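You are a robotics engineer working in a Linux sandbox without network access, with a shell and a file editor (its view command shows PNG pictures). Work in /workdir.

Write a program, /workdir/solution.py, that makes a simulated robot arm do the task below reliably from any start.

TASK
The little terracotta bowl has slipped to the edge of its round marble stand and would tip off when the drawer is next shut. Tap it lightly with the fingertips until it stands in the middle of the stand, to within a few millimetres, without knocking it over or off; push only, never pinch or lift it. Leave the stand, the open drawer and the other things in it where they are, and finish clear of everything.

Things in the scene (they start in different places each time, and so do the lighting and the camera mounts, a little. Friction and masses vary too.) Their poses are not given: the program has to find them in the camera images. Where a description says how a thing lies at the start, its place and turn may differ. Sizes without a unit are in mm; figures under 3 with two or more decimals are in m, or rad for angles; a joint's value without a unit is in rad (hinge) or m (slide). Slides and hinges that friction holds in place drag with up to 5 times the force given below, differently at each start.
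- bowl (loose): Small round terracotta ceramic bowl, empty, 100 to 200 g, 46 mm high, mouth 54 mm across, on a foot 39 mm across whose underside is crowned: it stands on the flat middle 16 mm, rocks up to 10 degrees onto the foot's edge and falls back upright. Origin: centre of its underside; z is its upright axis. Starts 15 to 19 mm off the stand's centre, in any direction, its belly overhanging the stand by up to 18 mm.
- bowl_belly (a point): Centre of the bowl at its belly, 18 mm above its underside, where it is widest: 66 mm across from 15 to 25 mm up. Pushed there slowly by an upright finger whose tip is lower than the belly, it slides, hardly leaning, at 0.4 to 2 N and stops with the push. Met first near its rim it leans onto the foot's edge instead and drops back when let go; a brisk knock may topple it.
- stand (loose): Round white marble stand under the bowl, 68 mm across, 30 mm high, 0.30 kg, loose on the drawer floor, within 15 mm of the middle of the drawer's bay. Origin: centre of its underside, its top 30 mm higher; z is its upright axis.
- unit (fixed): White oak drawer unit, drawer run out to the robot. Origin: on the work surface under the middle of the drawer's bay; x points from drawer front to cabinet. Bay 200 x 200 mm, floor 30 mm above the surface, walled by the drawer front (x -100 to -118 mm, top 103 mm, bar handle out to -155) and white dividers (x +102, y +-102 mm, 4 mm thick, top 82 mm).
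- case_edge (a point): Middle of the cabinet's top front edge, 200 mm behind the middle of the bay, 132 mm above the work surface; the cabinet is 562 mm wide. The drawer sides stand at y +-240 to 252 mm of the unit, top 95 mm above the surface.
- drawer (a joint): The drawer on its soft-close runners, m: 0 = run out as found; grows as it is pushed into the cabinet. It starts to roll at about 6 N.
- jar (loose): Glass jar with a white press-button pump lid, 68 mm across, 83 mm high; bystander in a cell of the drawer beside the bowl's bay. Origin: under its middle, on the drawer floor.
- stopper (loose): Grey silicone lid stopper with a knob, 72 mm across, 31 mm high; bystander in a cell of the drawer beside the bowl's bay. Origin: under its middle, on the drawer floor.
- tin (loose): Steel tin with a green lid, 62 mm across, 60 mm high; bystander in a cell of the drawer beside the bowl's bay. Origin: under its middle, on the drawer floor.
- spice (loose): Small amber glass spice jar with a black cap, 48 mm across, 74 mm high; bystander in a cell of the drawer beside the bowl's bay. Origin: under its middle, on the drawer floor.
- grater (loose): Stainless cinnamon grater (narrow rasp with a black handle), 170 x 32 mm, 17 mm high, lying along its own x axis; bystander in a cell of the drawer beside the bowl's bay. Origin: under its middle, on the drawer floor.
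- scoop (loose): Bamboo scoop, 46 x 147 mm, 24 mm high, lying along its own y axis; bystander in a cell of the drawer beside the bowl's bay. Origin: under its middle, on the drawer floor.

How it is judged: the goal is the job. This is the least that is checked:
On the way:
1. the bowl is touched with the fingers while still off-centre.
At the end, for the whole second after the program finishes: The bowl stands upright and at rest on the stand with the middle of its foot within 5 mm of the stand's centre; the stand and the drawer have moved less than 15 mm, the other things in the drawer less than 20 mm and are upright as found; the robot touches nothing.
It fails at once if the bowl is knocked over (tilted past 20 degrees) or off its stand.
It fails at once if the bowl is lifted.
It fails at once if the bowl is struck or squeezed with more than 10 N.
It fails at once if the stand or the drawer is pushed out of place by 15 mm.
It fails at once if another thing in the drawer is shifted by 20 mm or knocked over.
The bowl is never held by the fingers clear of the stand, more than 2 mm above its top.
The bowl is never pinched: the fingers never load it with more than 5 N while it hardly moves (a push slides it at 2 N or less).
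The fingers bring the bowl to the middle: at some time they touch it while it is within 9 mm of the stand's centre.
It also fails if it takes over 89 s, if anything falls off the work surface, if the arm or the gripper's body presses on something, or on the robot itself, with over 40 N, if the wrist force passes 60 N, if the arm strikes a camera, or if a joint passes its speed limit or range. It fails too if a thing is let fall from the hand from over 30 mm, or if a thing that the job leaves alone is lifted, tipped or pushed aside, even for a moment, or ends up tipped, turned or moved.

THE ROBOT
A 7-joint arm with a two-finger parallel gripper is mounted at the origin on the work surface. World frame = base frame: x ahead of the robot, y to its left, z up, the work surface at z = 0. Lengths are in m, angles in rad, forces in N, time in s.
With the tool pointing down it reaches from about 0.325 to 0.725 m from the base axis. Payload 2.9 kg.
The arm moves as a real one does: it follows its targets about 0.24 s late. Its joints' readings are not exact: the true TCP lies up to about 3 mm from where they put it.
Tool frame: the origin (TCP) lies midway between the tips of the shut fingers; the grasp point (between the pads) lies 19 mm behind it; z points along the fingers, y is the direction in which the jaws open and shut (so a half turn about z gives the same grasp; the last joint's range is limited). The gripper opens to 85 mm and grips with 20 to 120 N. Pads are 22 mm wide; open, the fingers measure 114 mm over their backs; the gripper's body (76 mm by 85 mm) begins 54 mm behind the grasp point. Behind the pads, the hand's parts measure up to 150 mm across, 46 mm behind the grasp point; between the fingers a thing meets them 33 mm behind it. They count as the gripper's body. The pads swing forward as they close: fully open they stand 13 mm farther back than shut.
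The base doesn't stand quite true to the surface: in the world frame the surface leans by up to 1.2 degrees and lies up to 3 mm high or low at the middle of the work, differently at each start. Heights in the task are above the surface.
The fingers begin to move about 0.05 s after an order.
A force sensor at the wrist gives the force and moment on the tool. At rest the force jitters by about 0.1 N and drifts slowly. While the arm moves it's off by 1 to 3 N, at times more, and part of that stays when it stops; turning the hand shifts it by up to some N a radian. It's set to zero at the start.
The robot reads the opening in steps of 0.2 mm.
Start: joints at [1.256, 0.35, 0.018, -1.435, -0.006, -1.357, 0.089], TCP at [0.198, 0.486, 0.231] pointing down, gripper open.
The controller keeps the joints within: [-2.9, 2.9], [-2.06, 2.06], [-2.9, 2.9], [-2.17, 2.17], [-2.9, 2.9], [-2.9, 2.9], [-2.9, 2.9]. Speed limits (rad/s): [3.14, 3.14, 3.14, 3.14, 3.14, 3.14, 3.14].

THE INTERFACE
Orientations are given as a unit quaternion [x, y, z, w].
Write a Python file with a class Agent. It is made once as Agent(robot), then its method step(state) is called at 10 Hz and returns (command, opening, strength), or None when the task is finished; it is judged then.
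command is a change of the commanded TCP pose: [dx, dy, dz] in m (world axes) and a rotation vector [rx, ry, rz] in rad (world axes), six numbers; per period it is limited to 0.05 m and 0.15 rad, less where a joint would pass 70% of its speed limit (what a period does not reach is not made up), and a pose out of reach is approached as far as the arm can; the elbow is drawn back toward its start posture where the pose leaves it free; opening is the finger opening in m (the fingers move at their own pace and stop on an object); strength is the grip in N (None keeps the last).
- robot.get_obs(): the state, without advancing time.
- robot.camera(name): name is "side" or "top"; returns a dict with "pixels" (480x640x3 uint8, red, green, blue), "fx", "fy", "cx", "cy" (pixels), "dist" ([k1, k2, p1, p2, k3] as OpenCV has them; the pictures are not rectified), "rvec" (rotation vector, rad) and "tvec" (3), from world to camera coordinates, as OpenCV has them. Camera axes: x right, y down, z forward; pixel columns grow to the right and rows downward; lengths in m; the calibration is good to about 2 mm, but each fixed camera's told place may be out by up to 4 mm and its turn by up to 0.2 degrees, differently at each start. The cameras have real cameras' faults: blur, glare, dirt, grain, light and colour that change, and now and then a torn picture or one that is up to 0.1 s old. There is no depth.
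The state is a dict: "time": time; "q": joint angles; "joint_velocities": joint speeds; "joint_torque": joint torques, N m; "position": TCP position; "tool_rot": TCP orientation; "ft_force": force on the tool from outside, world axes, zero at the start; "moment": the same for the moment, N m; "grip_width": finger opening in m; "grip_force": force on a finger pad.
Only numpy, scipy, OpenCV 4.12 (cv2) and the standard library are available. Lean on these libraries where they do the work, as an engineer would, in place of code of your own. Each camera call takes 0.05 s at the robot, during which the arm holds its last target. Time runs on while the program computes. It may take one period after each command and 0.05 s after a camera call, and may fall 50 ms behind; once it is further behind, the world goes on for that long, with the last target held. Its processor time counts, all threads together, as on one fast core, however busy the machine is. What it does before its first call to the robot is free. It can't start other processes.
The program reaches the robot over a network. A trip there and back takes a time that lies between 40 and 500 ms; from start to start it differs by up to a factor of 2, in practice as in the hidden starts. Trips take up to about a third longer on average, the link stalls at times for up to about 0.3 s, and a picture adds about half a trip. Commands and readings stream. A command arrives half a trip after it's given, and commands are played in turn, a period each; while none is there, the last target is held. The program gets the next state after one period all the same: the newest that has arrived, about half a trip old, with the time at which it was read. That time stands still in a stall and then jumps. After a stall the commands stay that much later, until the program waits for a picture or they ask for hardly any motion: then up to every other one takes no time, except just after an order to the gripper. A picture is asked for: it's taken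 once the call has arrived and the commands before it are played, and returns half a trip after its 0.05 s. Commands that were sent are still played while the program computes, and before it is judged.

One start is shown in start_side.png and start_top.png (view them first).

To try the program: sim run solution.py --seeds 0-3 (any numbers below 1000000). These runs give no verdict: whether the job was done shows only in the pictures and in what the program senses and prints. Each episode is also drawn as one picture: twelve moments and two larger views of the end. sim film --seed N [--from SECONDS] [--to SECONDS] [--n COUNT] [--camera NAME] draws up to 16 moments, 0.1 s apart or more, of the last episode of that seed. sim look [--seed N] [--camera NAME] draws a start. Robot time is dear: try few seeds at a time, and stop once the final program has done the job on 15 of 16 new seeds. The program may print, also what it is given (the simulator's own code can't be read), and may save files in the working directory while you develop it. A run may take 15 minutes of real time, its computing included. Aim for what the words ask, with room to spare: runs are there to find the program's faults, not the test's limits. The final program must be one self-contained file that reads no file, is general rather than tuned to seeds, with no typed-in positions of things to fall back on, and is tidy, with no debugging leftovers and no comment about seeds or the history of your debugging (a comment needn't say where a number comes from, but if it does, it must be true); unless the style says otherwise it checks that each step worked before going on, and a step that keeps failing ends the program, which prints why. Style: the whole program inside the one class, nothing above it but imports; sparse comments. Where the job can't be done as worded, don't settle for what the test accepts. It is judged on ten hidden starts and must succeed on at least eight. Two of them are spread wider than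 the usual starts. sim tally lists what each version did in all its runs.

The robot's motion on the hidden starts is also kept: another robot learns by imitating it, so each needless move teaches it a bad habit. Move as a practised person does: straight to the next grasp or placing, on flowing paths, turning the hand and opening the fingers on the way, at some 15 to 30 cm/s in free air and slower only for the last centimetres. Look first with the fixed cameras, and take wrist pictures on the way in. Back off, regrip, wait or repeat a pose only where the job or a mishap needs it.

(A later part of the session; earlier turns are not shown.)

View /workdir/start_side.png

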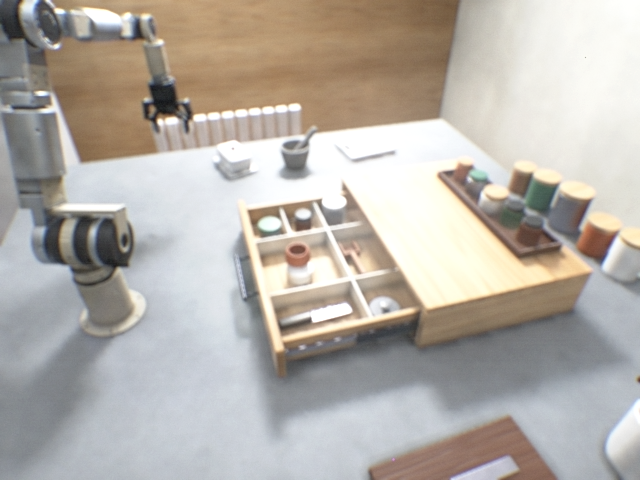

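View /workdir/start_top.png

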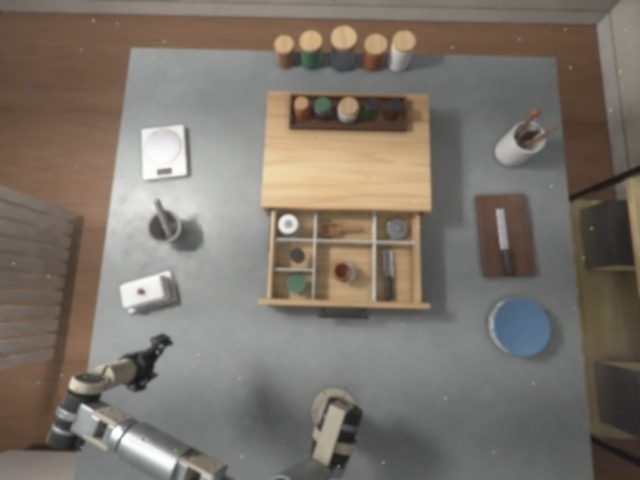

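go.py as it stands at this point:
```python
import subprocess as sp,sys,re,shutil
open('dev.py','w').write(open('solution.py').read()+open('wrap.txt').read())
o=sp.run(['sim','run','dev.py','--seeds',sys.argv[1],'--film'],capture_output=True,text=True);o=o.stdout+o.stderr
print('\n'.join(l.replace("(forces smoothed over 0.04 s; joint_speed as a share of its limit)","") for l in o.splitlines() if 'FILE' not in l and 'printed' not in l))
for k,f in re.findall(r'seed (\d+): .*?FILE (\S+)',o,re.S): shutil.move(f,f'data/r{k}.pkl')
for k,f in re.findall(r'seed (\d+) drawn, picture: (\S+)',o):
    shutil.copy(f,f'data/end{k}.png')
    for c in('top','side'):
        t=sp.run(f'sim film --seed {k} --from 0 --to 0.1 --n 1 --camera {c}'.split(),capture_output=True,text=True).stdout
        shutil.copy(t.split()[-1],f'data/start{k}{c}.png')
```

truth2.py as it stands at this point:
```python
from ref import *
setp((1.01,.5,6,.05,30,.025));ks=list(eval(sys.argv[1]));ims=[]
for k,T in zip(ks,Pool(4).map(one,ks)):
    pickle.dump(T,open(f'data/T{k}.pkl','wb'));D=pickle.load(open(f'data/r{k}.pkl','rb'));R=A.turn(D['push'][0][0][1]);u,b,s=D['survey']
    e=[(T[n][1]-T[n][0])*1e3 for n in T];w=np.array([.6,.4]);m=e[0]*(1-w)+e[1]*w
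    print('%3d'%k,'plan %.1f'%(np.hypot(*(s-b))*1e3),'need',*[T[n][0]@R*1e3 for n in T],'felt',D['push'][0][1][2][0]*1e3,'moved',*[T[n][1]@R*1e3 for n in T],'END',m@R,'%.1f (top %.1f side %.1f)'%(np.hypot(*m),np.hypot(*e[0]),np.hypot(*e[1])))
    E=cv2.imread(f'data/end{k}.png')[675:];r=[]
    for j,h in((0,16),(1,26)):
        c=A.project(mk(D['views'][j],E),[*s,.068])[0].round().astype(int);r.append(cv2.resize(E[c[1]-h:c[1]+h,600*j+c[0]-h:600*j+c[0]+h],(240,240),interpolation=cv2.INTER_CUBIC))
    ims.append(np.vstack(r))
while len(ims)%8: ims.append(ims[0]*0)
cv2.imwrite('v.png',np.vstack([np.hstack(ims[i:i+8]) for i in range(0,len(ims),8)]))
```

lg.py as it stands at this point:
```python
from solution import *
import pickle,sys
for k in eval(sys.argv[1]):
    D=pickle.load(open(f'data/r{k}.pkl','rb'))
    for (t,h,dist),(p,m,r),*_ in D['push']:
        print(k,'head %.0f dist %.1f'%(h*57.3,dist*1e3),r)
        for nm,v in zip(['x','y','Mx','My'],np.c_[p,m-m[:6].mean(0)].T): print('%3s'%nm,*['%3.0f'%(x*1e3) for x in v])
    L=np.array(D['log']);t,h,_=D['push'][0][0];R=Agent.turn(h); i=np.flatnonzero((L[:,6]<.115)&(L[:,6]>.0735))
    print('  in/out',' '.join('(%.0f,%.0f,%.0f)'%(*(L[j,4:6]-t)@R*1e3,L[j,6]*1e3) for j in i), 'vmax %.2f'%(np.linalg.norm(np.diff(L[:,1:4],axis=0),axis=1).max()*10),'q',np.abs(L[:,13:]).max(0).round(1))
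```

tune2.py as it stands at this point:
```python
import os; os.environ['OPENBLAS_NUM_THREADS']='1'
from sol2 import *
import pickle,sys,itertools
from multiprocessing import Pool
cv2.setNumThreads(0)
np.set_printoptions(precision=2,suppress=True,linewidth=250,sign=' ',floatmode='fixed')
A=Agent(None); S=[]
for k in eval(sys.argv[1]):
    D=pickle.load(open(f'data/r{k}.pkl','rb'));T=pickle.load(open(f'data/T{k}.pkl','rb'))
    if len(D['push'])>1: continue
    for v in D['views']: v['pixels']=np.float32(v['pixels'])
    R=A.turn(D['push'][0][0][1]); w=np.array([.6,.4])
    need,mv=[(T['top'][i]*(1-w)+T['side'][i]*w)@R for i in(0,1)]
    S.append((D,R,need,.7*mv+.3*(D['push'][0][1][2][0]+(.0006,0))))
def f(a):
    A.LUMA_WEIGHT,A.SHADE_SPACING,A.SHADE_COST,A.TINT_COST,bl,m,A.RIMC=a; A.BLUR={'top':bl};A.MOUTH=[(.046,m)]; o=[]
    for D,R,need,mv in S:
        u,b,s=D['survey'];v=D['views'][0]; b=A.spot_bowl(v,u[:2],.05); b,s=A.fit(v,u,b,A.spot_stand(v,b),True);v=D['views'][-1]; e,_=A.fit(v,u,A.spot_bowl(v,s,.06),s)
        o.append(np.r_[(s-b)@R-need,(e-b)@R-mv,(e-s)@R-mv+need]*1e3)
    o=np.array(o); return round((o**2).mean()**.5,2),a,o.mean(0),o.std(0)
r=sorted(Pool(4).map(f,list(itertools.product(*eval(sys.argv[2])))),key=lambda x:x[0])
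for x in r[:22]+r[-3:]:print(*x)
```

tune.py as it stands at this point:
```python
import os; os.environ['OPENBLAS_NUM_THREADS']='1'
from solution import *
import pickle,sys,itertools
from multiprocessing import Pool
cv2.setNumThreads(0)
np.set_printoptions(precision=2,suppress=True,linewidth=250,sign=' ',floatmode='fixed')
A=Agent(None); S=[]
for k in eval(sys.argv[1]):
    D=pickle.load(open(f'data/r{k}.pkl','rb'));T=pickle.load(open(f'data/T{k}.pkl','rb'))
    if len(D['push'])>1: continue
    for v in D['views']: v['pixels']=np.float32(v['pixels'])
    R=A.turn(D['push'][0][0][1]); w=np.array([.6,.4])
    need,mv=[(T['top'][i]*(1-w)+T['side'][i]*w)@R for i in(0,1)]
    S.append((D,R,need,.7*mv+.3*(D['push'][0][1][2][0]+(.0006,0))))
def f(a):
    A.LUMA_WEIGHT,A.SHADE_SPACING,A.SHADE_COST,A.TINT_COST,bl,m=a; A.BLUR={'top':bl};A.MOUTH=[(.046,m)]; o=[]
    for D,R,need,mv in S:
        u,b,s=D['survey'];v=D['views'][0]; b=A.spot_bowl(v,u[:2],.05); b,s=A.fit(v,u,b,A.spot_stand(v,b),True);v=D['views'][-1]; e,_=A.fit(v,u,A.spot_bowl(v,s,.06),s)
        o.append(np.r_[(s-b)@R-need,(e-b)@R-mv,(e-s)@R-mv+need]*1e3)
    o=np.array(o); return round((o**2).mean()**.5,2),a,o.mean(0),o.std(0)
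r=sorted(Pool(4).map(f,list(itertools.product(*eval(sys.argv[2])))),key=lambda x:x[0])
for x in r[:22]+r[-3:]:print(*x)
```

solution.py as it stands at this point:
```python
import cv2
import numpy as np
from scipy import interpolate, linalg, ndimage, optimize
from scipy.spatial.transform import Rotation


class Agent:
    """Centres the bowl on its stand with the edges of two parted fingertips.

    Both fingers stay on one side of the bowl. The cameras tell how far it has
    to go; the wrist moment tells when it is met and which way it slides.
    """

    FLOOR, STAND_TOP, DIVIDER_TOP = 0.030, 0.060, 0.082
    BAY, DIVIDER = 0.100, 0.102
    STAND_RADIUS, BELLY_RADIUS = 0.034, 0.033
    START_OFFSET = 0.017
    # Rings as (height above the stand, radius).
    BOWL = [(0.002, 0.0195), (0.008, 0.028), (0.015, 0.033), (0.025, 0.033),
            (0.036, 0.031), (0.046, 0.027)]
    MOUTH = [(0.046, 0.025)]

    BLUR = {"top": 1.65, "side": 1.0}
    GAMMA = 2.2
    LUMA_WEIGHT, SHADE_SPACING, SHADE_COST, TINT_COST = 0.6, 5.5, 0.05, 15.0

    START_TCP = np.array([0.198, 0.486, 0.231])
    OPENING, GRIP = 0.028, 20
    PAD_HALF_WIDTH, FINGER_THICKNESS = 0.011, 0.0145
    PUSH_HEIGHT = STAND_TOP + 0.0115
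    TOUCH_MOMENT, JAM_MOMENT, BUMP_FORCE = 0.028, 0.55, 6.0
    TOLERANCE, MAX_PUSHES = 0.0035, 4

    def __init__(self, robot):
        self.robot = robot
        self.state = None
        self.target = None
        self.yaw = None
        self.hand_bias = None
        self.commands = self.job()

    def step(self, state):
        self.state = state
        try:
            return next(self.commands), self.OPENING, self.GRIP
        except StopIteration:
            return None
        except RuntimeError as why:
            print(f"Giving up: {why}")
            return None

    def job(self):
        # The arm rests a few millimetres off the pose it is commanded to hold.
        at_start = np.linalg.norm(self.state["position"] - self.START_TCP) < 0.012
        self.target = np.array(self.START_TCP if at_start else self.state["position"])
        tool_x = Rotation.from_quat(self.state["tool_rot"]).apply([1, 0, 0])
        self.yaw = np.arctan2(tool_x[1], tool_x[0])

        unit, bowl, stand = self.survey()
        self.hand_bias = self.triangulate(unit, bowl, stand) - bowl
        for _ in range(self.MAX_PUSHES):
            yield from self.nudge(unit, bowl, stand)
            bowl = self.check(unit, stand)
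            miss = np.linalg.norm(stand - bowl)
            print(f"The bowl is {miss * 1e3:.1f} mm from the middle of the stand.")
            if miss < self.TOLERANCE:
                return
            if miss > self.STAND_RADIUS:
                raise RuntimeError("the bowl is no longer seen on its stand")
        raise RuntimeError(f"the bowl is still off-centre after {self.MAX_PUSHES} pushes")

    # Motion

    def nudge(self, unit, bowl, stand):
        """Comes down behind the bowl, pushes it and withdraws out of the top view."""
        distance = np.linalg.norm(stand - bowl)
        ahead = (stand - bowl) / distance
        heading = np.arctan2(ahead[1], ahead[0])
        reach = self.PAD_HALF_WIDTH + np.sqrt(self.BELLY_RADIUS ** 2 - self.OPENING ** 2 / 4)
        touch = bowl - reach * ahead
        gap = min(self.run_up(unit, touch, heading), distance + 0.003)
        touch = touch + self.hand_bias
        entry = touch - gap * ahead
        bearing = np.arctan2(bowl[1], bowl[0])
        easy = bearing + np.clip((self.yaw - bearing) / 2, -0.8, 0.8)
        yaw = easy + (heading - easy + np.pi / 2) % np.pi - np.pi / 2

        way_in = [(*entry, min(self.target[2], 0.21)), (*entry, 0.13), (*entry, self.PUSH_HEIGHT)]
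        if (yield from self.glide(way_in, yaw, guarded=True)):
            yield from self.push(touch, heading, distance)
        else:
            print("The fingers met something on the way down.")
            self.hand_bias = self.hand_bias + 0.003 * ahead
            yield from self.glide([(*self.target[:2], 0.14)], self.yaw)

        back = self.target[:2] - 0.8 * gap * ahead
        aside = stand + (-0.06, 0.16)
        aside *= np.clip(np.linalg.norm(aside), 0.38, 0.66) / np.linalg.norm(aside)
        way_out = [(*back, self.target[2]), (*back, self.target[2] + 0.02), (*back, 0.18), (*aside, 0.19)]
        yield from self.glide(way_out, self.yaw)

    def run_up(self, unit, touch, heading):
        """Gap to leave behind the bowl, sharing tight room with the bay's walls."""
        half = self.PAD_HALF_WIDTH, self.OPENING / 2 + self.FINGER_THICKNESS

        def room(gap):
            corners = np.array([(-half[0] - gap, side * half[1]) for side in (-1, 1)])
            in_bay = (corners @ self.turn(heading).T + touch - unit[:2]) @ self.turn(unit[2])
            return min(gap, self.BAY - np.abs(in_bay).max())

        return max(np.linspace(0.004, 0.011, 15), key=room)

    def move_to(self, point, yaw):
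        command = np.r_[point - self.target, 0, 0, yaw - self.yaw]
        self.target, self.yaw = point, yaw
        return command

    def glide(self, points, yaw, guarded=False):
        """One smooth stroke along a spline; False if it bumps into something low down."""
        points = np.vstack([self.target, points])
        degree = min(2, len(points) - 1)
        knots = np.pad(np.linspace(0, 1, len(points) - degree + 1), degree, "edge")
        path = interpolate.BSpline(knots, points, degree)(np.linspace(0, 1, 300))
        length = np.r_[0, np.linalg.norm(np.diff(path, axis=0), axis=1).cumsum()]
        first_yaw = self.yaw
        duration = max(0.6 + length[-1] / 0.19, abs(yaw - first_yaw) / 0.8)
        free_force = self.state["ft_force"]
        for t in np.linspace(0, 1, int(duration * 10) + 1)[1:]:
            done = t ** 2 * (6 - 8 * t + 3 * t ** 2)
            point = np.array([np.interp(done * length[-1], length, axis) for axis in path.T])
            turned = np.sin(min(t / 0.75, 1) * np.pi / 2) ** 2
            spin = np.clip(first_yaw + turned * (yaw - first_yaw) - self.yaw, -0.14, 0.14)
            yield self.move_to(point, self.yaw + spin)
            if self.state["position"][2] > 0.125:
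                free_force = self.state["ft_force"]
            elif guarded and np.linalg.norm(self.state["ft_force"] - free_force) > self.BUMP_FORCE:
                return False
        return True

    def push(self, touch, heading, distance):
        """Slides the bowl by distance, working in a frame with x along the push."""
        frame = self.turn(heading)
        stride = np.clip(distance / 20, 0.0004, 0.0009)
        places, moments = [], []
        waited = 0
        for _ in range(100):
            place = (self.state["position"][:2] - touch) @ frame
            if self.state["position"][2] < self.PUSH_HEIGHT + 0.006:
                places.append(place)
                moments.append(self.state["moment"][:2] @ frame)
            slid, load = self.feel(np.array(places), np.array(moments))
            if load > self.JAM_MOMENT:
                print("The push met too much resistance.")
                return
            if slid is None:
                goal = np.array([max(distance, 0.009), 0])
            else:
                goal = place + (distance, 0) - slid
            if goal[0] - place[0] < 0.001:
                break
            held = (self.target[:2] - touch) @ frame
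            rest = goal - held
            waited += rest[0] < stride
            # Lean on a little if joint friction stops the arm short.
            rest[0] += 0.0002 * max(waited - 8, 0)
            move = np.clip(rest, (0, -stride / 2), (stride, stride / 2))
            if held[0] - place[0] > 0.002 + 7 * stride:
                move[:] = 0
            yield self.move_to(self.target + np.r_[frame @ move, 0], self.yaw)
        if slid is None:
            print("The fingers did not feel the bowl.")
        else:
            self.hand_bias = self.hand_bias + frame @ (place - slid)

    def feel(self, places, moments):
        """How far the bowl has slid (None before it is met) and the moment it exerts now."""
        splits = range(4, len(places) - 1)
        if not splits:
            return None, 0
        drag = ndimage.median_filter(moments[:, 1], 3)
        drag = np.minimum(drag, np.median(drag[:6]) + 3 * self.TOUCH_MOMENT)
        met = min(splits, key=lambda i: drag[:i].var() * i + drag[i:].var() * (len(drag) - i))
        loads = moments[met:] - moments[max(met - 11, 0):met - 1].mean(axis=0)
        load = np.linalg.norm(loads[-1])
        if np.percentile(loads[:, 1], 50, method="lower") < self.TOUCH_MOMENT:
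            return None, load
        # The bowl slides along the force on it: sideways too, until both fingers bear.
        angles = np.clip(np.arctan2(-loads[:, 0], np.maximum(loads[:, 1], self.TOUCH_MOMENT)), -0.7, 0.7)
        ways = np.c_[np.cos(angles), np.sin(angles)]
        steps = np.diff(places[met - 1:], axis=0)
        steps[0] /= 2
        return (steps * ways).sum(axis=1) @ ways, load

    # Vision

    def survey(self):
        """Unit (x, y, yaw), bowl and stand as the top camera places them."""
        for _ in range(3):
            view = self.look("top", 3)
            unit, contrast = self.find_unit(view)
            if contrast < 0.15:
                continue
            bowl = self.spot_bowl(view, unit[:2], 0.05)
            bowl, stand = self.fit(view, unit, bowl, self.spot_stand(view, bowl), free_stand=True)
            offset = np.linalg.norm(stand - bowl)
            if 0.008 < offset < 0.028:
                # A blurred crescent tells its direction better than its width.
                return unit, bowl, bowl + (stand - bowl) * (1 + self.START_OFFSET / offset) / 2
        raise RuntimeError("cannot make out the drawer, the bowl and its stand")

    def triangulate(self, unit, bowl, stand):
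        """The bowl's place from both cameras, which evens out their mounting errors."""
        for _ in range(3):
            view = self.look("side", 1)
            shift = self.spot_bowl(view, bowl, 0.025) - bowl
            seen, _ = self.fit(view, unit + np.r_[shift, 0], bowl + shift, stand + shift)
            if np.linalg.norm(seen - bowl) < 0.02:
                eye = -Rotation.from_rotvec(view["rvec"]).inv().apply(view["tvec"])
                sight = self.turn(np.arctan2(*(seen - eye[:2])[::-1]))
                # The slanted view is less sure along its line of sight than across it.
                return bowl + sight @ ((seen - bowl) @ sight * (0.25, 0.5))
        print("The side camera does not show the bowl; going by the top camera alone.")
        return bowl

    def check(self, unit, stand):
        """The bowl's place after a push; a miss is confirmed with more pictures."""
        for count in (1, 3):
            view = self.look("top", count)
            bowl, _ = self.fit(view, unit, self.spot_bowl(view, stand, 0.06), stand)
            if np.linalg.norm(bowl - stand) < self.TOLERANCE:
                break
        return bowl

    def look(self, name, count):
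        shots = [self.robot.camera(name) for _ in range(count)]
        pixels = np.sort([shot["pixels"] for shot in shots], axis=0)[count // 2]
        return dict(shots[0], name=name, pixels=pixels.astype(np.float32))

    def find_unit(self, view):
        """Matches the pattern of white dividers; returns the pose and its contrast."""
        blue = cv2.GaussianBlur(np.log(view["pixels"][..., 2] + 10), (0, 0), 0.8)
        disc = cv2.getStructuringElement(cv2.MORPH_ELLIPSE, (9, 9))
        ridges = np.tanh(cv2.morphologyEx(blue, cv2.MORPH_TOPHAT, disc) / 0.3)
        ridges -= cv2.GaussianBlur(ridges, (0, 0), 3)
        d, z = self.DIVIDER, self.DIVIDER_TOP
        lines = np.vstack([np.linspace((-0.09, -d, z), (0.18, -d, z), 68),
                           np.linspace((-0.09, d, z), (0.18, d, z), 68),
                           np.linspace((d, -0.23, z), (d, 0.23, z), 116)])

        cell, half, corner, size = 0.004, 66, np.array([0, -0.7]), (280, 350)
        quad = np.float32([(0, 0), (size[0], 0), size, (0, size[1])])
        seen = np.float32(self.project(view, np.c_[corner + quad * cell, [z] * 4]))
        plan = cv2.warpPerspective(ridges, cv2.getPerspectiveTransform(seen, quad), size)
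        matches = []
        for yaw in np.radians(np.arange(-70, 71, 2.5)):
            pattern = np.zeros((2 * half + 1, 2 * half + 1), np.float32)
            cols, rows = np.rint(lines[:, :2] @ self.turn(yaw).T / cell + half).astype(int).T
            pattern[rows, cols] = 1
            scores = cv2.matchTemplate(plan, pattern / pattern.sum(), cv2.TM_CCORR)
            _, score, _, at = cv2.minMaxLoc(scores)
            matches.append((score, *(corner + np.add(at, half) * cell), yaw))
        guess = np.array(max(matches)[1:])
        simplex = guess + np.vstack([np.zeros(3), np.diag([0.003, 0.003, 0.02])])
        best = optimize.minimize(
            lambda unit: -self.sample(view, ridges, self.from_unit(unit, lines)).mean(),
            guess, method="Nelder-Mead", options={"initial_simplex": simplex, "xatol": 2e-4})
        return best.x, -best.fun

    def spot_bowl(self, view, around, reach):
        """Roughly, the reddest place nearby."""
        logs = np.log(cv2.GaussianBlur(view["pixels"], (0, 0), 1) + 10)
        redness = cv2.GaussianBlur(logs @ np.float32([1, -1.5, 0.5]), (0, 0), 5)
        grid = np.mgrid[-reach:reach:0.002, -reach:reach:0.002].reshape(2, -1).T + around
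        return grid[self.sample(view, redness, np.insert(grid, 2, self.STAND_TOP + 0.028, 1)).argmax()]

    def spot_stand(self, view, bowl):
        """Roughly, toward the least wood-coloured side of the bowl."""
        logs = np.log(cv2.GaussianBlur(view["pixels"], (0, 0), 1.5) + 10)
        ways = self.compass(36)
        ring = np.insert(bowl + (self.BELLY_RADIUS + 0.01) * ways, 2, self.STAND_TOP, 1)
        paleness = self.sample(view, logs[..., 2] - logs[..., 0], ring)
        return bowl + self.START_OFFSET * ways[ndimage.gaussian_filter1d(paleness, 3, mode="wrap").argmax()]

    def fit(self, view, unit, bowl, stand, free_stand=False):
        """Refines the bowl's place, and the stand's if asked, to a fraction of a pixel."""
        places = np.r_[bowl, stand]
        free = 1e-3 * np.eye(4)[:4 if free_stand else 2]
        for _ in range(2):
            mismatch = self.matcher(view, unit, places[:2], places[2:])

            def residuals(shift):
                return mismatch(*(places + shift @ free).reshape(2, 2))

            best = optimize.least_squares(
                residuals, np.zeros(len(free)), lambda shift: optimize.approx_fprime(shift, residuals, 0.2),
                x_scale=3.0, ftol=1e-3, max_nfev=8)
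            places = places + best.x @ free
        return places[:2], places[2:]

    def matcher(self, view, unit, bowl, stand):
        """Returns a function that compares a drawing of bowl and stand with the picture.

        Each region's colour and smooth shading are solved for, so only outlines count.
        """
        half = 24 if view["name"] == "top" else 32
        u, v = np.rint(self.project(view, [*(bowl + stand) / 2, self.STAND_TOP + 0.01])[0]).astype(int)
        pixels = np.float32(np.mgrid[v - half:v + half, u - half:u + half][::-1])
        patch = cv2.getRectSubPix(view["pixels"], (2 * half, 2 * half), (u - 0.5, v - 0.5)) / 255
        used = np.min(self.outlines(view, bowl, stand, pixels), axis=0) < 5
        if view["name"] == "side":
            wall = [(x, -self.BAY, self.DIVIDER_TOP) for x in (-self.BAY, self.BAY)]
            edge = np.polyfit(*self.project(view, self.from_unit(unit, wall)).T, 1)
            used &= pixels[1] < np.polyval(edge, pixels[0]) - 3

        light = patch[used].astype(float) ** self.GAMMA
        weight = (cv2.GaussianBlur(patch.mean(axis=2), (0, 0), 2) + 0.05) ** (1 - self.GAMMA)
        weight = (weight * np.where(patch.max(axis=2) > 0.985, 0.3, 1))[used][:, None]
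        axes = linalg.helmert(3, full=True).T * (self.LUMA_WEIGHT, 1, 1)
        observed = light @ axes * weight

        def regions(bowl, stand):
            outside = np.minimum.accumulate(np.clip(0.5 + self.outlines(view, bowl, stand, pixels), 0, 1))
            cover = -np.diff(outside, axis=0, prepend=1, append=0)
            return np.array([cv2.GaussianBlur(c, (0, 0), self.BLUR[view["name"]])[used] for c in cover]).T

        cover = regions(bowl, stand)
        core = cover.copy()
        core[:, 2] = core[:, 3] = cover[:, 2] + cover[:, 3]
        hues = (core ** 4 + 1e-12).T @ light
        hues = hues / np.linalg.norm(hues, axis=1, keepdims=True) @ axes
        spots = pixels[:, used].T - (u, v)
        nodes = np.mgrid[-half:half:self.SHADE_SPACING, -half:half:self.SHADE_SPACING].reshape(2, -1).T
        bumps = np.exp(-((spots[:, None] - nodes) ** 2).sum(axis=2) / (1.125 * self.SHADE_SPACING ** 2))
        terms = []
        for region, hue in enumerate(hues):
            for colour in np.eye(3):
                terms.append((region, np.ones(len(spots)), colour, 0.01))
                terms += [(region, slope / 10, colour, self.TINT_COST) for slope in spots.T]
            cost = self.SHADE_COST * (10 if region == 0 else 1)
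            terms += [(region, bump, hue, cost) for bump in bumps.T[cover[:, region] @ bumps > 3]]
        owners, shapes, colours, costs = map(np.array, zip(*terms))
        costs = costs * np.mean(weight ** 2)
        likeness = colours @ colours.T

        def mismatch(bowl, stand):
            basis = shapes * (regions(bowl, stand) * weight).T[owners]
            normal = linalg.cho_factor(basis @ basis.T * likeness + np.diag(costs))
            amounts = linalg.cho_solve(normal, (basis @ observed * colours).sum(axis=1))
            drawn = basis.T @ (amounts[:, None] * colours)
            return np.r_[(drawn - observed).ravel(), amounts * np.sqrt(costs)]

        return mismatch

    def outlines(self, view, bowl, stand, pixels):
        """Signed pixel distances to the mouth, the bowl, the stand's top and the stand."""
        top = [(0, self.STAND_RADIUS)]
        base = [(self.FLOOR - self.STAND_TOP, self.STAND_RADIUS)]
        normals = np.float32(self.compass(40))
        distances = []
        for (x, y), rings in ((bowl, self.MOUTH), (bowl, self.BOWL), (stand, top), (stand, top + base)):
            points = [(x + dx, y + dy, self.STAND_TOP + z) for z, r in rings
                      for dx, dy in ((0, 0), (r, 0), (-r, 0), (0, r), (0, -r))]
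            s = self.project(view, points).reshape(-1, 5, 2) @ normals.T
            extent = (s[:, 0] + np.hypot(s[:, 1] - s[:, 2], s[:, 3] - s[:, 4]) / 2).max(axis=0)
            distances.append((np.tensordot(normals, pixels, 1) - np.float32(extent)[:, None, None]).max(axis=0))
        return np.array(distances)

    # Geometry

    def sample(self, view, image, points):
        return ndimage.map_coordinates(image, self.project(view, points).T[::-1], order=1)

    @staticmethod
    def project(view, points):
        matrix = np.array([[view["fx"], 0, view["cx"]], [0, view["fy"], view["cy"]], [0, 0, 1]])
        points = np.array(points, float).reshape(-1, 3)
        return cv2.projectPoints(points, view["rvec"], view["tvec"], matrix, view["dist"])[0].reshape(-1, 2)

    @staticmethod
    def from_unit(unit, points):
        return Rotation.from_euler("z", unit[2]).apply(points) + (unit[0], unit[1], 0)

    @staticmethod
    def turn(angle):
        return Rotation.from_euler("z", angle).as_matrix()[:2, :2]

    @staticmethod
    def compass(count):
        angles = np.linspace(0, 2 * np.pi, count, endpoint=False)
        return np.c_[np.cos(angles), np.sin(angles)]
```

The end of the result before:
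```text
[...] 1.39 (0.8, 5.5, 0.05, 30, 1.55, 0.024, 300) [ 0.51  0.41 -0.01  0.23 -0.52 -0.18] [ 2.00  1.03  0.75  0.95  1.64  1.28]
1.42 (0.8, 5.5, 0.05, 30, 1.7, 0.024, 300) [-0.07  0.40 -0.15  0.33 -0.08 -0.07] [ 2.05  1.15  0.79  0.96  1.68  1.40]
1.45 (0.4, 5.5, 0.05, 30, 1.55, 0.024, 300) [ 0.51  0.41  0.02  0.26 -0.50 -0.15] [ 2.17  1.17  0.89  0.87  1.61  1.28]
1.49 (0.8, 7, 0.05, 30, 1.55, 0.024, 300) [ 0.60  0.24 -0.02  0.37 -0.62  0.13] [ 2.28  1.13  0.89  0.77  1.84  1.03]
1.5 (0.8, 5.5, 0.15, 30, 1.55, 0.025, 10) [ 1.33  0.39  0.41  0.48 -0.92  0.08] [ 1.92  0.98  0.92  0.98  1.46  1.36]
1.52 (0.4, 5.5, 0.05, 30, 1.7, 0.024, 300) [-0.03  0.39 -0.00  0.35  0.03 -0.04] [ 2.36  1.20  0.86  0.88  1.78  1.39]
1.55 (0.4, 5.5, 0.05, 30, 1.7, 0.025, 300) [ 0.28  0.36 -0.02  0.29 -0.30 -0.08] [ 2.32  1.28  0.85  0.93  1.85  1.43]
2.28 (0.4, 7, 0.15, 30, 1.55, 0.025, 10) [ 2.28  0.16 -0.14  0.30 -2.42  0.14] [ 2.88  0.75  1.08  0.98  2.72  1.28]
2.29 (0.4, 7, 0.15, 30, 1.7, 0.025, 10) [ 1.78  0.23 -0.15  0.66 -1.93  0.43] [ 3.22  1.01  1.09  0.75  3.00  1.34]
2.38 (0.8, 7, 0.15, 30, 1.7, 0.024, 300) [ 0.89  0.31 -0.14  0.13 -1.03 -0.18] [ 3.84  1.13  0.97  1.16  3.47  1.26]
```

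```bash
cd /workdir; python3 - <<'E'
s=open('solution.py').read()
def r(a,b):
    global s
    assert s.count(a)==1,a; s=s.replace(a,b)
r('(0.046, 0.025)]','(0.046, 0.0255)]'); r('0.0035, 4','0.003, 4')
r('''    TOUCH_MOMENT, J''','''    RUN_UP_STRIDE, PUSH_STRIDE, COAST = 0.001, 0.00055, 0.0006
    TOUCH_MOMENT, J''')
r('''        stride = np.clip(distance / 20, 0.0004, 0.0009)
''','''        slow_from = min(distance - 0.011, 0)
''')
r('place + (distance, 0) - slid','place + (distance - self.COAST, 0) - slid')
r('''            rest = goal - held
''','''            stride = self.RUN_UP_STRIDE if held[0] < slow_from else self.PUSH_STRIDE
            rest = goal - held
''')
r('(0, -stride / 2), (stride, stride / 2)','(0, -0.65 * stride), (stride, 0.65 * stride)')
r('> 0.002 + 7 * stride:','> 0.009:  # the readings have stalled')
open('solution.py','w').write(s)
E
python3 go.py 103 | grep -v drawn; python3 go.py 107 | grep -v drawn; python3 go.py 200-205 | grep -v drawn; python3 truth2.py "[103,107,*range(200,206)]"; python3 lg.py "[103,107,200]" | grep -v in/out
```

View /workdir/v.png

```text
seed 103: ran (15.37 s, 0.48 s of it while the program computed)
  peaks : {'wrist_N': 1.3, 'joint_speed': 0.24}
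    The bowl is 2.5 mm from the middle of the stand.
1 run
seed 107: ran (15.16 s, 0.31 s of it while the program computed)
  peaks : {'wrist_N': 2.87, 'joint_speed': 0.17}
    The bowl is 1.0 mm from the middle of the stand.
1 run
seed 200: ran (13.99 s, 0.3 s of it while the program computed)
  peaks : {'wrist_N': 0.92, 'joint_speed': 0.36}
    The bowl is 0.4 mm from the middle of the stand.
seed 201: ran (14.92 s, 0.31 s of it while the program computed)
  peaks : {'wrist_N': 2.21, 'joint_speed': 0.17}
    The bowl is 0.6 mm from the middle of the stand.
seed 202: ran (14.12 s, 0.37 s of it while the program computed)
  peaks : {'wrist_N': 1.47, 'joint_speed': 0.16}
    The bowl is 1.6 mm from the middle of the stand.
seed 203: ran (15.27 s, 0.53 s of it while the program computed)
  peaks : {'wrist_N': 2.86, 'joint_speed': 0.19}
    The bowl is 0.9 mm from the middle of the stand.
seed 204: ran (14.83 s, 0.33 s of it while the program computed)
  peaks : {'wrist_N': 1.85, 'joint_speed': 0.36}
    The bowl is 0.6 mm from the middle of the stand.
seed 205: ran (23.33 s, 0.28 s of it while the program computed)
  peaks : {'wrist_N': 1.47, 'joint_speed': 0.19}
    The bowl is 3.0 mm from the middle of the stand.
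    The bowl is 2.4 mm from the middle of the stand.
6 run
103 plan 17.4 need [ 14.6   1.0] [ 16.6   1.3] felt [16.0 -1.0] moved [16.0 -2.7] [15.8 -3.6] END [ 0.5 -4.1] 4.2 (top 3.9 side 5.0)
107 plan 16.8 need [13.4 -1.4] [14.1 -1.0] felt [ 15.4   0.8] moved [ 16.8   0.4] [ 16.7   1.0] END [ 2.9  1.9] 3.5 (top 3.9 side 3.2)
200 plan 16.3 need [15.2 -0.8] [14.9 -1.1] felt [ 15.3   0.2] moved [16.3 -0.1] [ 15.9   0.6] END [ 1.2  1.3] 1.7 (top 1.3 side 2.0)
201 plan 18.7 need [ 18.1   0.5] [ 17.8   0.8] felt [17.5 -0.7] moved [19.1 -0.6] [ 18.4   0.6] END [ 0.7 -0.6] 0.9 (top 1.4 side 0.6)
202 plan 17.6 need [16.1 -0.4] [15.4 -0.7] felt [ 16.1   0.2] moved [ 17.9   0.5] [18.7 -0.8] END [ 2.6  0.6] 2.6 (top 2.0 side 3.3)
203 plan 18.0 need [ 18.4   0.2] [ 17.4   1.9] felt [ 16.5   0.0] moved [ 17.6   0.0] [17.4 -0.4] END [-0.3 -1.0] 1.1 (top 0.9 side 2.3)
204 plan 18.7 need [19.7 -0.3] [18.8 -2.3] felt [ 17.4   0.3] moved [ 17.5   0.4] [18.6 -0.0] END [-1.2  1.8] 2.1 (top 2.3 side 2.3)
205 plan 16.6 need [16.1 -0.2] [17.8 -0.0] felt [ 15.1   0.3] moved [ 17.8   1.5] [ 17.8   0.7] END [ 1.0  1.3] 1.7 (top 2.4 side 0.7)
103 head -120 dist 17.4 (array([ 0.01601271, -0.00097191]), np.float64(0.0684942721572567))
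  x -11 -11 -11 -11 -11 -10  -9  -8  -8  -7  -6  -5  -4  -3  -2  -1   0   1   2   2   3   3   3   3   3   3   3   5   6   7   8   9   9  10  10  11  12  12  13  13  14  14  15  15  16  16  17  18  18  19  19  20  20
  y  -1  -1  -1  -1  -1  -1  -1  -1  -1  -1  -1  -1  -1  -1  -1  -1  -1  -1  -1  -1  -1  -1  -1  -1  -1  -1  -1  -1  -1  -1  -1  -1  -1  -1  -1  -1  -1  -1  -1  -1  -1  -1  -0  -0  -0  -0   0   0   1   1   1   1   1
 Mx   2  -4   2  -3  -0   4   3   5   3  -3  -4  -1 -10  -5  -5   2   5  -4  -2   1  -1  -0  18  13  12  21  15  17   5   5   0  17  17  11  18  19  17  18  13  15  21  17  16  20  13  18  17  22  -2 -25 -36 -34 -33
 My  -7  -7   1   0   9   5  12  15   6  17  12   6   7   7   5   4  -1   5   2   2   2  44  62  30  10  19 103  73  75  71  75  77  70  69  71  71  69  71  70  77  68  72  67  73  76  66  66  74  81  76  73  72  73
107 head 13 dist 16.8 (array([0.01541219, 0.00083145]), np.float64(0.039476491866561))
  x -11 -11 -11 -12 -11 -11 -10 -10 -10  -9  -6  -5  -4  -3  -1  -0   0   1   1   2   2   3   3   3   4   5   5   6   7   7   8   8   9   9  10  11  11  12  12  13  13  14  14  15  16  16  17  17  18  18  19  19  20
  y   1   1   1   1   1   1   1   1   1   1   1   1   0   0   0   0   0   0   0   0   0   1   1   1   1   1   1   1   0   1   1   1   2   2   2   2   2   3   3   3   4   4   4   5   5   5   5   5   5   5   5   5   5
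 Mx  -4   2  -1  -2  -0   5   0  -1  -4   1   1   1  -0  -0   5   6   7   4   0   4   4   2  11  16  21  25  15  19  17  16   3  23  17  22  23  24  -5 -17 -15 -22 -28 -22 -21 -19 -21 -17 -15  -8  -3   1   2  11  12
 My   9  -1  -2   3  -3  -6  -3  -3   3  16 -15  -1  -4  -5 -12 -12   1   3   4  -3  -4  29  22  44  44  37  41  48  42  41  26  37  37  28  38  39  39  34  34  38  37  38  35  35  36  34  44  52  48  38  41  32  34
200 head 120 dist 16.3 (array([0.01526352, 0.0002069 ]), np.float64(0.08812940380140757))
  x -10 -10 -10 -10 -10  -9  -8  -7  -6  -5  -5  -4  -3  -2  -1  -0   1   1   2   3   3   4   4   5   5   6   7   7   8   8   9   9  10  10  11  12  12  13  13  14  14  15  15  16  16  17
  y   0   0   0   0   0   0   1   1   1   1   1   1   1   1   1   1   0   0   0   0   0   0   0  -0  -0  -0  -1  -1  -1  -1  -2  -2  -2  -2  -2  -2  -2  -2  -2  -2  -2  -2  -2  -2  -2  -2
 Mx   0   7  -6   1  -5   2   3   2   1   5  10   9   1   4  10   5   1 -22 -32 -29 -32 -32 -31 -33 -30  12  23  26  29  38  48  33  40  31  17   5   3   2  -5   3  -3  -1  -4   7   6   5
 My  -4   3  -4   9  -2  -1   1   9   0  -4  -6  -6  -5   4   5  -8   0  75  89  79  83  84  83  84  89  92  86  87  86  85  81  86  91  88  96  89  96  88  93  89  90  87  87  85  89  87
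```

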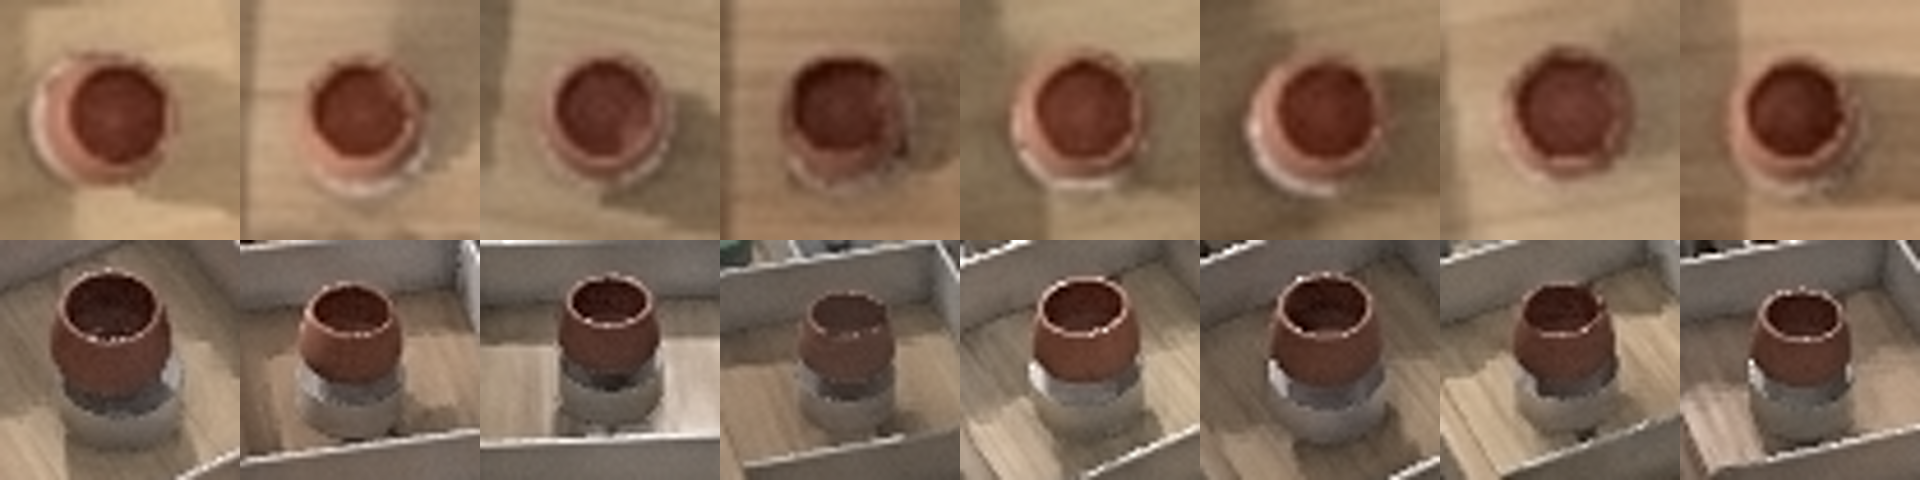

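```bash
cd /workdir; python3 - <<'E'
s=open('solution.py').read()
def r(a,b):
    global s
    assert s.count(a)==1,a; s=s.replace(a,b)
r('= 0.028, 0.55','= 0.018, 0.55'); r('+ 3 * self.TOUCH','+ 2.5 * self.TOUCH'); r('0.00055, 0.0006','0.00055, 0.0008')
r('moments[max(met - 11, 0):met - 1].mean(axis=0)','np.median(moments[max(met - 15, 0):met - 1], axis=0)')
r('''        if np.percentile(loads[:, 1], 50, method="lower") < self.TOUCH_MOMENT:''','''        # The fewer readings there are, the larger the rise has to be.
        if np.percentile(loads[:, 1], 50, method="lower") < self.TOUCH_MOMENT * (1 + 1 / len(loads)):''')
open('solution.py','w').write(s)
open('sol2.py','w').write(s.replace('self.BLUR[view["name"]])','self.BLUR["top"][0],sigmaY=self.BLUR["top"][1])'))
E
cat > rp.py <<'E'
from solution import *
import pickle,glob
np.set_printoptions(precision=1,suppress=True,sign=' ',floatmode='fixed')
A=Agent(None)
for k in [*range(8),10,11,12,*range(100,108),*range(200,206)]:
    D=pickle.load(open(f'data/r{k}.pkl','rb'));T=pickle.load(open(f'data/T{k}.pkl','rb'))
    for (t,h,d),(p,m,r),*_ in D['push']:
        print('%3d'%k,r[0]*1e3,A.feel(p,m)[0]*1e3,(T['top'][1]+T['side'][1])@A.turn(h)*500,''.join('.#'[A.feel(p[:i],m[:i])[0] is not None] for i in range(len(p))))
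E
python3 rp.py; sed 's/from solution/from sol2/' tune.py > tune2.py;  python3 tune2.py "[*range(8),*range(100,108),*range(200,206)]" "[[.6],[5.5],[.05],[15,60],[(1.65,1.65),(1.5,1.8),(1.5,1.65),(1.4,1.7),(1.5,1.5),(1.75,1.55)],[.0255,.026]]"
```

```text
  0 [ 17.2   0.2] [ 17.8   0.4] [17.3 -1.1] ...................###################
  1 [ 16.8   0.1] [ 17.0   0.5] [18.9 -0.3] ................####################
  2 [ 15.4   0.6] [ 15.4   0.9] [ 16.3   1.1] ..................##################
  3 [ 17.8   0.5] [ 17.8   0.3] [ 18.7   0.3] .......................####################
  4 [ 16.7   1.1] [ 16.7   0.6] [18.3 -0.3] ........................##################
  5 [ 17.7   0.2] [ 17.7   0.4] [ 17.4   0.8] ....................###################
  6 [ 17.1   0.4] [ 17.6   0.6] [18.2 -1.4] ......................##################
  7 [16.6 -0.0] [16.6 -0.4] [16.2 -1.4] ....................###################
 10 [10.4 -1.9] [10.3 -2.0] [16.2 -1.4] ...........................####################
 10 [ 4.9  0.8] [ 5.0  1.0] [16.3 -0.2] ..........................############
 11 [ 23.3   0.1] [ 23.3   0.1] [ 17.1   4.0] .........................############################
 11 [ 7.9 -0.4] [ 7.9 -0.4] [-15.8  -7.6] ......................................##################
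 12 [ 19.6   0.8] [ 19.8   0.0] [19.2 -5.7] .....................######################
 12 [ 5.5 -0.1] [ 5.5  0.0] [-2.2 19.9] .................................###############
100 [17.6 -3.3] [17.5 -3.4] [17.9 -1.4] ................#####################
101 [17.3 -0.0] [17.3 -0.1] [ 16.9   0.5] .....................####################
102 [17.1 -0.5] [17.1 -0.6] [ 19.0   1.1] .....................##################
103 [16.0 -1.0] [16.4 -2.2] [15.9 -3.1] .......................##############################
104 [17.3 -0.6] [17.3 -0.6] [ 18.9   0.2] ...............#####################
105 [16.5 -0.7] [16.6 -0.7] [ 18.1   0.5] .........................###################
106 [ 16.3   1.2] [ 16.8   0.8] [ 18.0   0.3] ......................####################
107 [ 15.4   0.8] [ 15.1   0.3] [ 16.7   0.7] ........................#############################
200 [ 15.3   0.2] [15.3 -0.1] [ 16.1   0.2] ...................###########################
201 [17.5 -0.7] [17.5 -1.1] [ 18.7   0.0] .....................################################
202 [ 16.1   0.2] [16.2 -0.0] [18.3 -0.1] ...................##########################
203 [ 16.5   0.0] [16.3 -0.1] [17.5 -0.2] .................###############################
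204 [ 17.4   0.3] [ 17.4   0.5] [ 18.1   0.2] ....................###############################
205 [ 15.1   0.3] [ 15.1   1.1] [ 17.8   1.1] ..................#########################
205 [ 1.8  0.6] [ 1.8  0.6] [ 17.2   4.7] .................##
1.15 (0.6, 5.5, 0.05, 15, (1.75, 1.55), 0.026) [ 0.74  0.34  0.10  0.47 -0.64  0.12] [ 1.30  0.97  0.84  0.68  1.31  1.05]
1.17 (0.6, 5.5, 0.05, 60, (1.75, 1.55), 0.026) [ 0.83  0.33  0.12  0.51 -0.71  0.19] [ 1.36  0.99  0.74  0.60  1.35  1.01]
1.19 (0.6, 5.5, 0.05, 15, (1.65, 1.65), 0.026) [ 0.87  0.39  0.09  0.43 -0.78  0.04] [ 1.31  0.99  0.83  0.70  1.31  1.12]
1.2 (0.6, 5.5, 0.05, 15, (1.75, 1.55), 0.0255) [ 0.84  0.34  0.23  0.56 -0.61  0.22] [ 1.42  0.95  0.85  0.74  1.36  0.99]
1.25 (0.6, 5.5, 0.05, 15, (1.65, 1.65), 0.0255) [ 0.99  0.37  0.21  0.44 -0.78  0.07] [ 1.38  0.98  0.83  0.82  1.34  1.18]
1.25 (0.6, 5.5, 0.05, 15, (1.5, 1.5), 0.026) [ 1.46  0.39  0.29  0.40 -1.17  0.01] [ 1.09  0.92  0.76  0.73  1.12  1.03]
1.27 (0.6, 5.5, 0.05, 15, (1.5, 1.8), 0.0255) [ 1.05  0.37  0.05  0.55 -1.00  0.18] [ 1.21  1.00  0.98  0.89  1.02  1.33]
1.27 (0.6, 5.5, 0.05, 15, (1.4, 1.7), 0.026) [ 1.40  0.42  0.18  0.43 -1.22  0.01] [ 1.13  0.93  0.80  0.71  1.12  1.11]
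1.28 (0.6, 5.5, 0.05, 15, (1.5, 1.65), 0.026) [ 1.24  0.41  0.11  0.51 -1.13  0.09] [ 1.16  0.95  0.92  0.81  1.13  1.23]
1.28 (0.6, 5.5, 0.05, 60, (1.75, 1.55), 0.0255) [ 0.98  0.29  0.23  0.52 -0.75  0.23] [ 1.56  0.97  0.73  0.74  1.51  1.08]
1.29 (0.6, 5.5, 0.05, 60, (1.4, 1.7), 0.026) [ 1.45  0.41  0.26  0.45 -1.20  0.04] [ 1.12  0.94  0.77  0.69  1.21  1.13]
1.29 (0.6, 5.5, 0.05, 60, (1.5, 1.5), 0.026) [ 1.52  0.33  0.35  0.48 -1.17  0.14] [ 1.21  0.86  0.77  0.66  1.28  0.97]
1.3 (0.6, 5.5, 0.05, 60, (1.65, 1.65), 0.0255) [ 1.01  0.29  0.14  0.54 -0.87  0.26] [ 1.48  0.96  0.78  0.71  1.56  1.11]
1.31 (0.6, 5.5, 0.05, 15, (1.5, 1.8), 0.026) [ 1.00  0.40 -0.09  0.59 -1.10  0.19] [ 1.25  1.02  1.01  0.81  1.21  1.30]
1.31 (0.6, 5.5, 0.05, 60, (1.65, 1.65), 0.026) [ 0.93  0.38 -0.03  0.66 -0.96  0.28] [ 1.32  1.02  1.07  0.78  1.31  1.25]
1.33 (0.6, 5.5, 0.05, 15, (1.5, 1.65), 0.0255) [ 1.31  0.38  0.21  0.54 -1.11  0.16] [ 1.28  0.96  0.97  0.90  1.11  1.26]
1.33 (0.6, 5.5, 0.05, 15, (1.5, 1.5), 0.0255) [ 1.58  0.36  0.44  0.40 -1.14  0.04] [ 1.33  0.89  0.79  0.82  1.18  1.04]
1.34 (0.6, 5.5, 0.05, 60, (1.5, 1.65), 0.026) [ 1.31  0.40  0.05  0.60 -1.26  0.20] [ 1.18  0.95  0.92  0.72  1.30  1.24]
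1.36 (0.6, 5.5, 0.05, 60, (1.5, 1.8), 0.026) [ 1.07  0.41 -0.08  0.61 -1.15  0.20] [ 1.29  1.01  1.02  0.84  1.28  1.37]
1.37 (0.6, 5.5, 0.05, 15, (1.4, 1.7), 0.0255) [ 1.49  0.37  0.23  0.55 -1.26  0.18] [ 1.27  0.94  0.97  0.90  1.09  1.23]
1.37 (0.6, 5.5, 0.05, 60, (1.5, 1.65), 0.0255) [ 1.37  0.37  0.15  0.63 -1.22  0.26] [ 1.29  0.93  0.90  0.83  1.29  1.25]
1.39 (0.6, 5.5, 0.05, 60, (1.5, 1.8), 0.0255) [ 1.15  0.39 -0.03  0.62 -1.19  0.23] [ 1.36  0.99  0.99  0.88  1.33  1.39]
1.39 (0.6, 5.5, 0.05, 60, (1.5, 1.8), 0.0255) [ 1.15  0.39 -0.03  0.62 -1.19  0.23] [ 1.36  0.99  0.99  0.88  1.33  1.39]
1.39 (0.6, 5.5, 0.05, 60, (1.4, 1.7), 0.0255) [ 1.49  0.40  0.18  0.63 -1.31  0.23] [ 1.27  0.92  0.87  0.82  1.27  1.25]
1.4 (0.6, 5.5, 0.05, 60, (1.5, 1.5), 0.0255) [ 1.67  0.35  0.37  0.52 -1.29  0.17] [ 1.39  0.89  0.79  0.71  1.38  1.03]
```

```bash
cd /workdir; sed -i 's/(0.046, 0.0255)/(0.046, 0.026)/' solution.py; md5sum solution.py; python3 go.py 300-307 | grep -v drawn; python3 go.py 308-315 | grep -v drawn; python3 truth2.py "range(300,316)"
```

View /workdir/v.png

```text
b170b7d9a54215615dc35a41c8a57cb7  solution.py
seed 300: ran (13.43 s, 0.53 s of it while the program computed)
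  peaks : {'wrist_N': 1.91, 'joint_speed': 0.17}
    The bowl is 2.6 mm from the middle of the stand.
seed 301: ran (13.92 s, 0.33 s of it while the program computed)
  peaks : {'wrist_N': 1.92, 'joint_speed': 0.17}
    The bowl is 1.1 mm from the middle of the stand.
seed 302: ran (12.98 s, 0.44 s of it while the program computed)
  peaks : {'wrist_N': 1.25, 'joint_speed': 0.25}
    The bowl is 2.4 mm from the middle of the stand.
seed 303: ran (12.58 s, 0.31 s of it while the program computed)
  peaks : {'wrist_N': 1.21, 'joint_speed': 0.32}
    The bowl is 1.1 mm from the middle of the stand.
seed 304: ran (12.42 s, 0.28 s of it while the program computed)
  peaks : {'wrist_N': 1.7, 'joint_speed': 0.17}
    The bowl is 1.3 mm from the middle of the stand.
seed 305: ran (15.08 s, 0.32 s of it while the program computed)
  peaks : {'wrist_N': 1.65, 'joint_speed': 0.18}
    The bowl is 1.0 mm from the middle of the stand.
seed 306: ran (14.25 s, 0.33 s of it while the program computed)
  peaks : {'wrist_N': 1.7, 'joint_speed': 0.18}
    The bowl is 1.9 mm from the middle of the stand.
seed 307: ran (14.38 s, 0.28 s of it while the program computed)
  peaks : {'wrist_N': 1.66, 'joint_speed': 0.29}
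    The bowl is 2.0 mm from the middle of the stand.
8 run
seed 308: ran (12.48 s, 0.17 s of it while the program computed)
  peaks : {'wrist_N': 1.48, 'joint_speed': 0.31}
    The bowl is 1.7 mm from the middle of the stand.
seed 309: ran (15.92 s, 0.34 s of it while the program computed)
  peaks : {'wrist_N': 1.99, 'joint_speed': 0.37}
    The bowl is 1.0 mm from the middle of the stand.
seed 310: ran (12.79 s, 0.2 s of it while the program computed)
  peaks : {'wrist_N': 1.91, 'joint_speed': 0.15}
    The bowl is 1.3 mm from the middle of the stand.
seed 311: ran (14.3 s, 0.28 s of it while the program computed)
  peaks : {'wrist_N': 1.14, 'joint_speed': 0.2}
    The bowl is 0.7 mm from the middle of the stand.
seed 312: ran (13.47 s, 0.42 s of it while the program computed)
  peaks : {'wrist_N': 1.66, 'joint_speed': 0.2}
    The bowl is 0.9 mm from the middle of the stand.
seed 313: ran (13.27 s, 0.25 s of it while the program computed)
  peaks : {'wrist_N': 1.0, 'joint_speed': 0.19}
    The bowl is 0.8 mm from the middle of the stand.
seed 314: ran (15.83 s, 0.36 s of it while the program computed)
  peaks : {'wrist_N': 1.47, 'joint_speed': 0.36}
    The bowl is 1.6 mm from the middle of the stand.
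seed 315: ran (12.87 s, 0.29 s of it while the program computed)
  peaks : {'wrist_N': 1.8, 'joint_speed': 0.27}
    The bowl is 2.2 mm from the middle of the stand.
8 run
multiprocessing.pool.RemoteTraceback: 
"""
Traceback (most recent call last):
  File "/workdir/ref.py", line 18, in one
    u=unit+np.r_[b-b0,0]; b,s=A.fit(v0,u,b,s0+b-b0,True)
                              ~~~~~^^^^^^^^^^^^^^^^^^^^^
  File "/workdir/sol2.py", line 292, in fit
    mismatch = self.matcher(view, unit, places[:2], places[2:])
  File "/workdir/sol2.py", line 329, in matcher
    cover = regions(bowl, stand)
  File "/workdir/sol2.py", line 327, in regions
    return np.array([cv2.GaussianBlur(c, (0, 0), self.BLUR["top"][0],sigmaY=self.BLUR["top"][1])[used] for c in cover]).T
                                                 ~~~~~~~~~~~~~~~~^^^
TypeError: 'float' object is not subscriptable
"""

The above exception was the direct cause of the following exception:

Traceback (most recent call last):
  File "/workdir/truth2.py", line 3, in <module>
    for k,T in zip(ks,Pool(4).map(one,ks)):
                      ~~~~~~~~~~~^^^^^^^^
TypeError: 'float' object is not subscriptable
```

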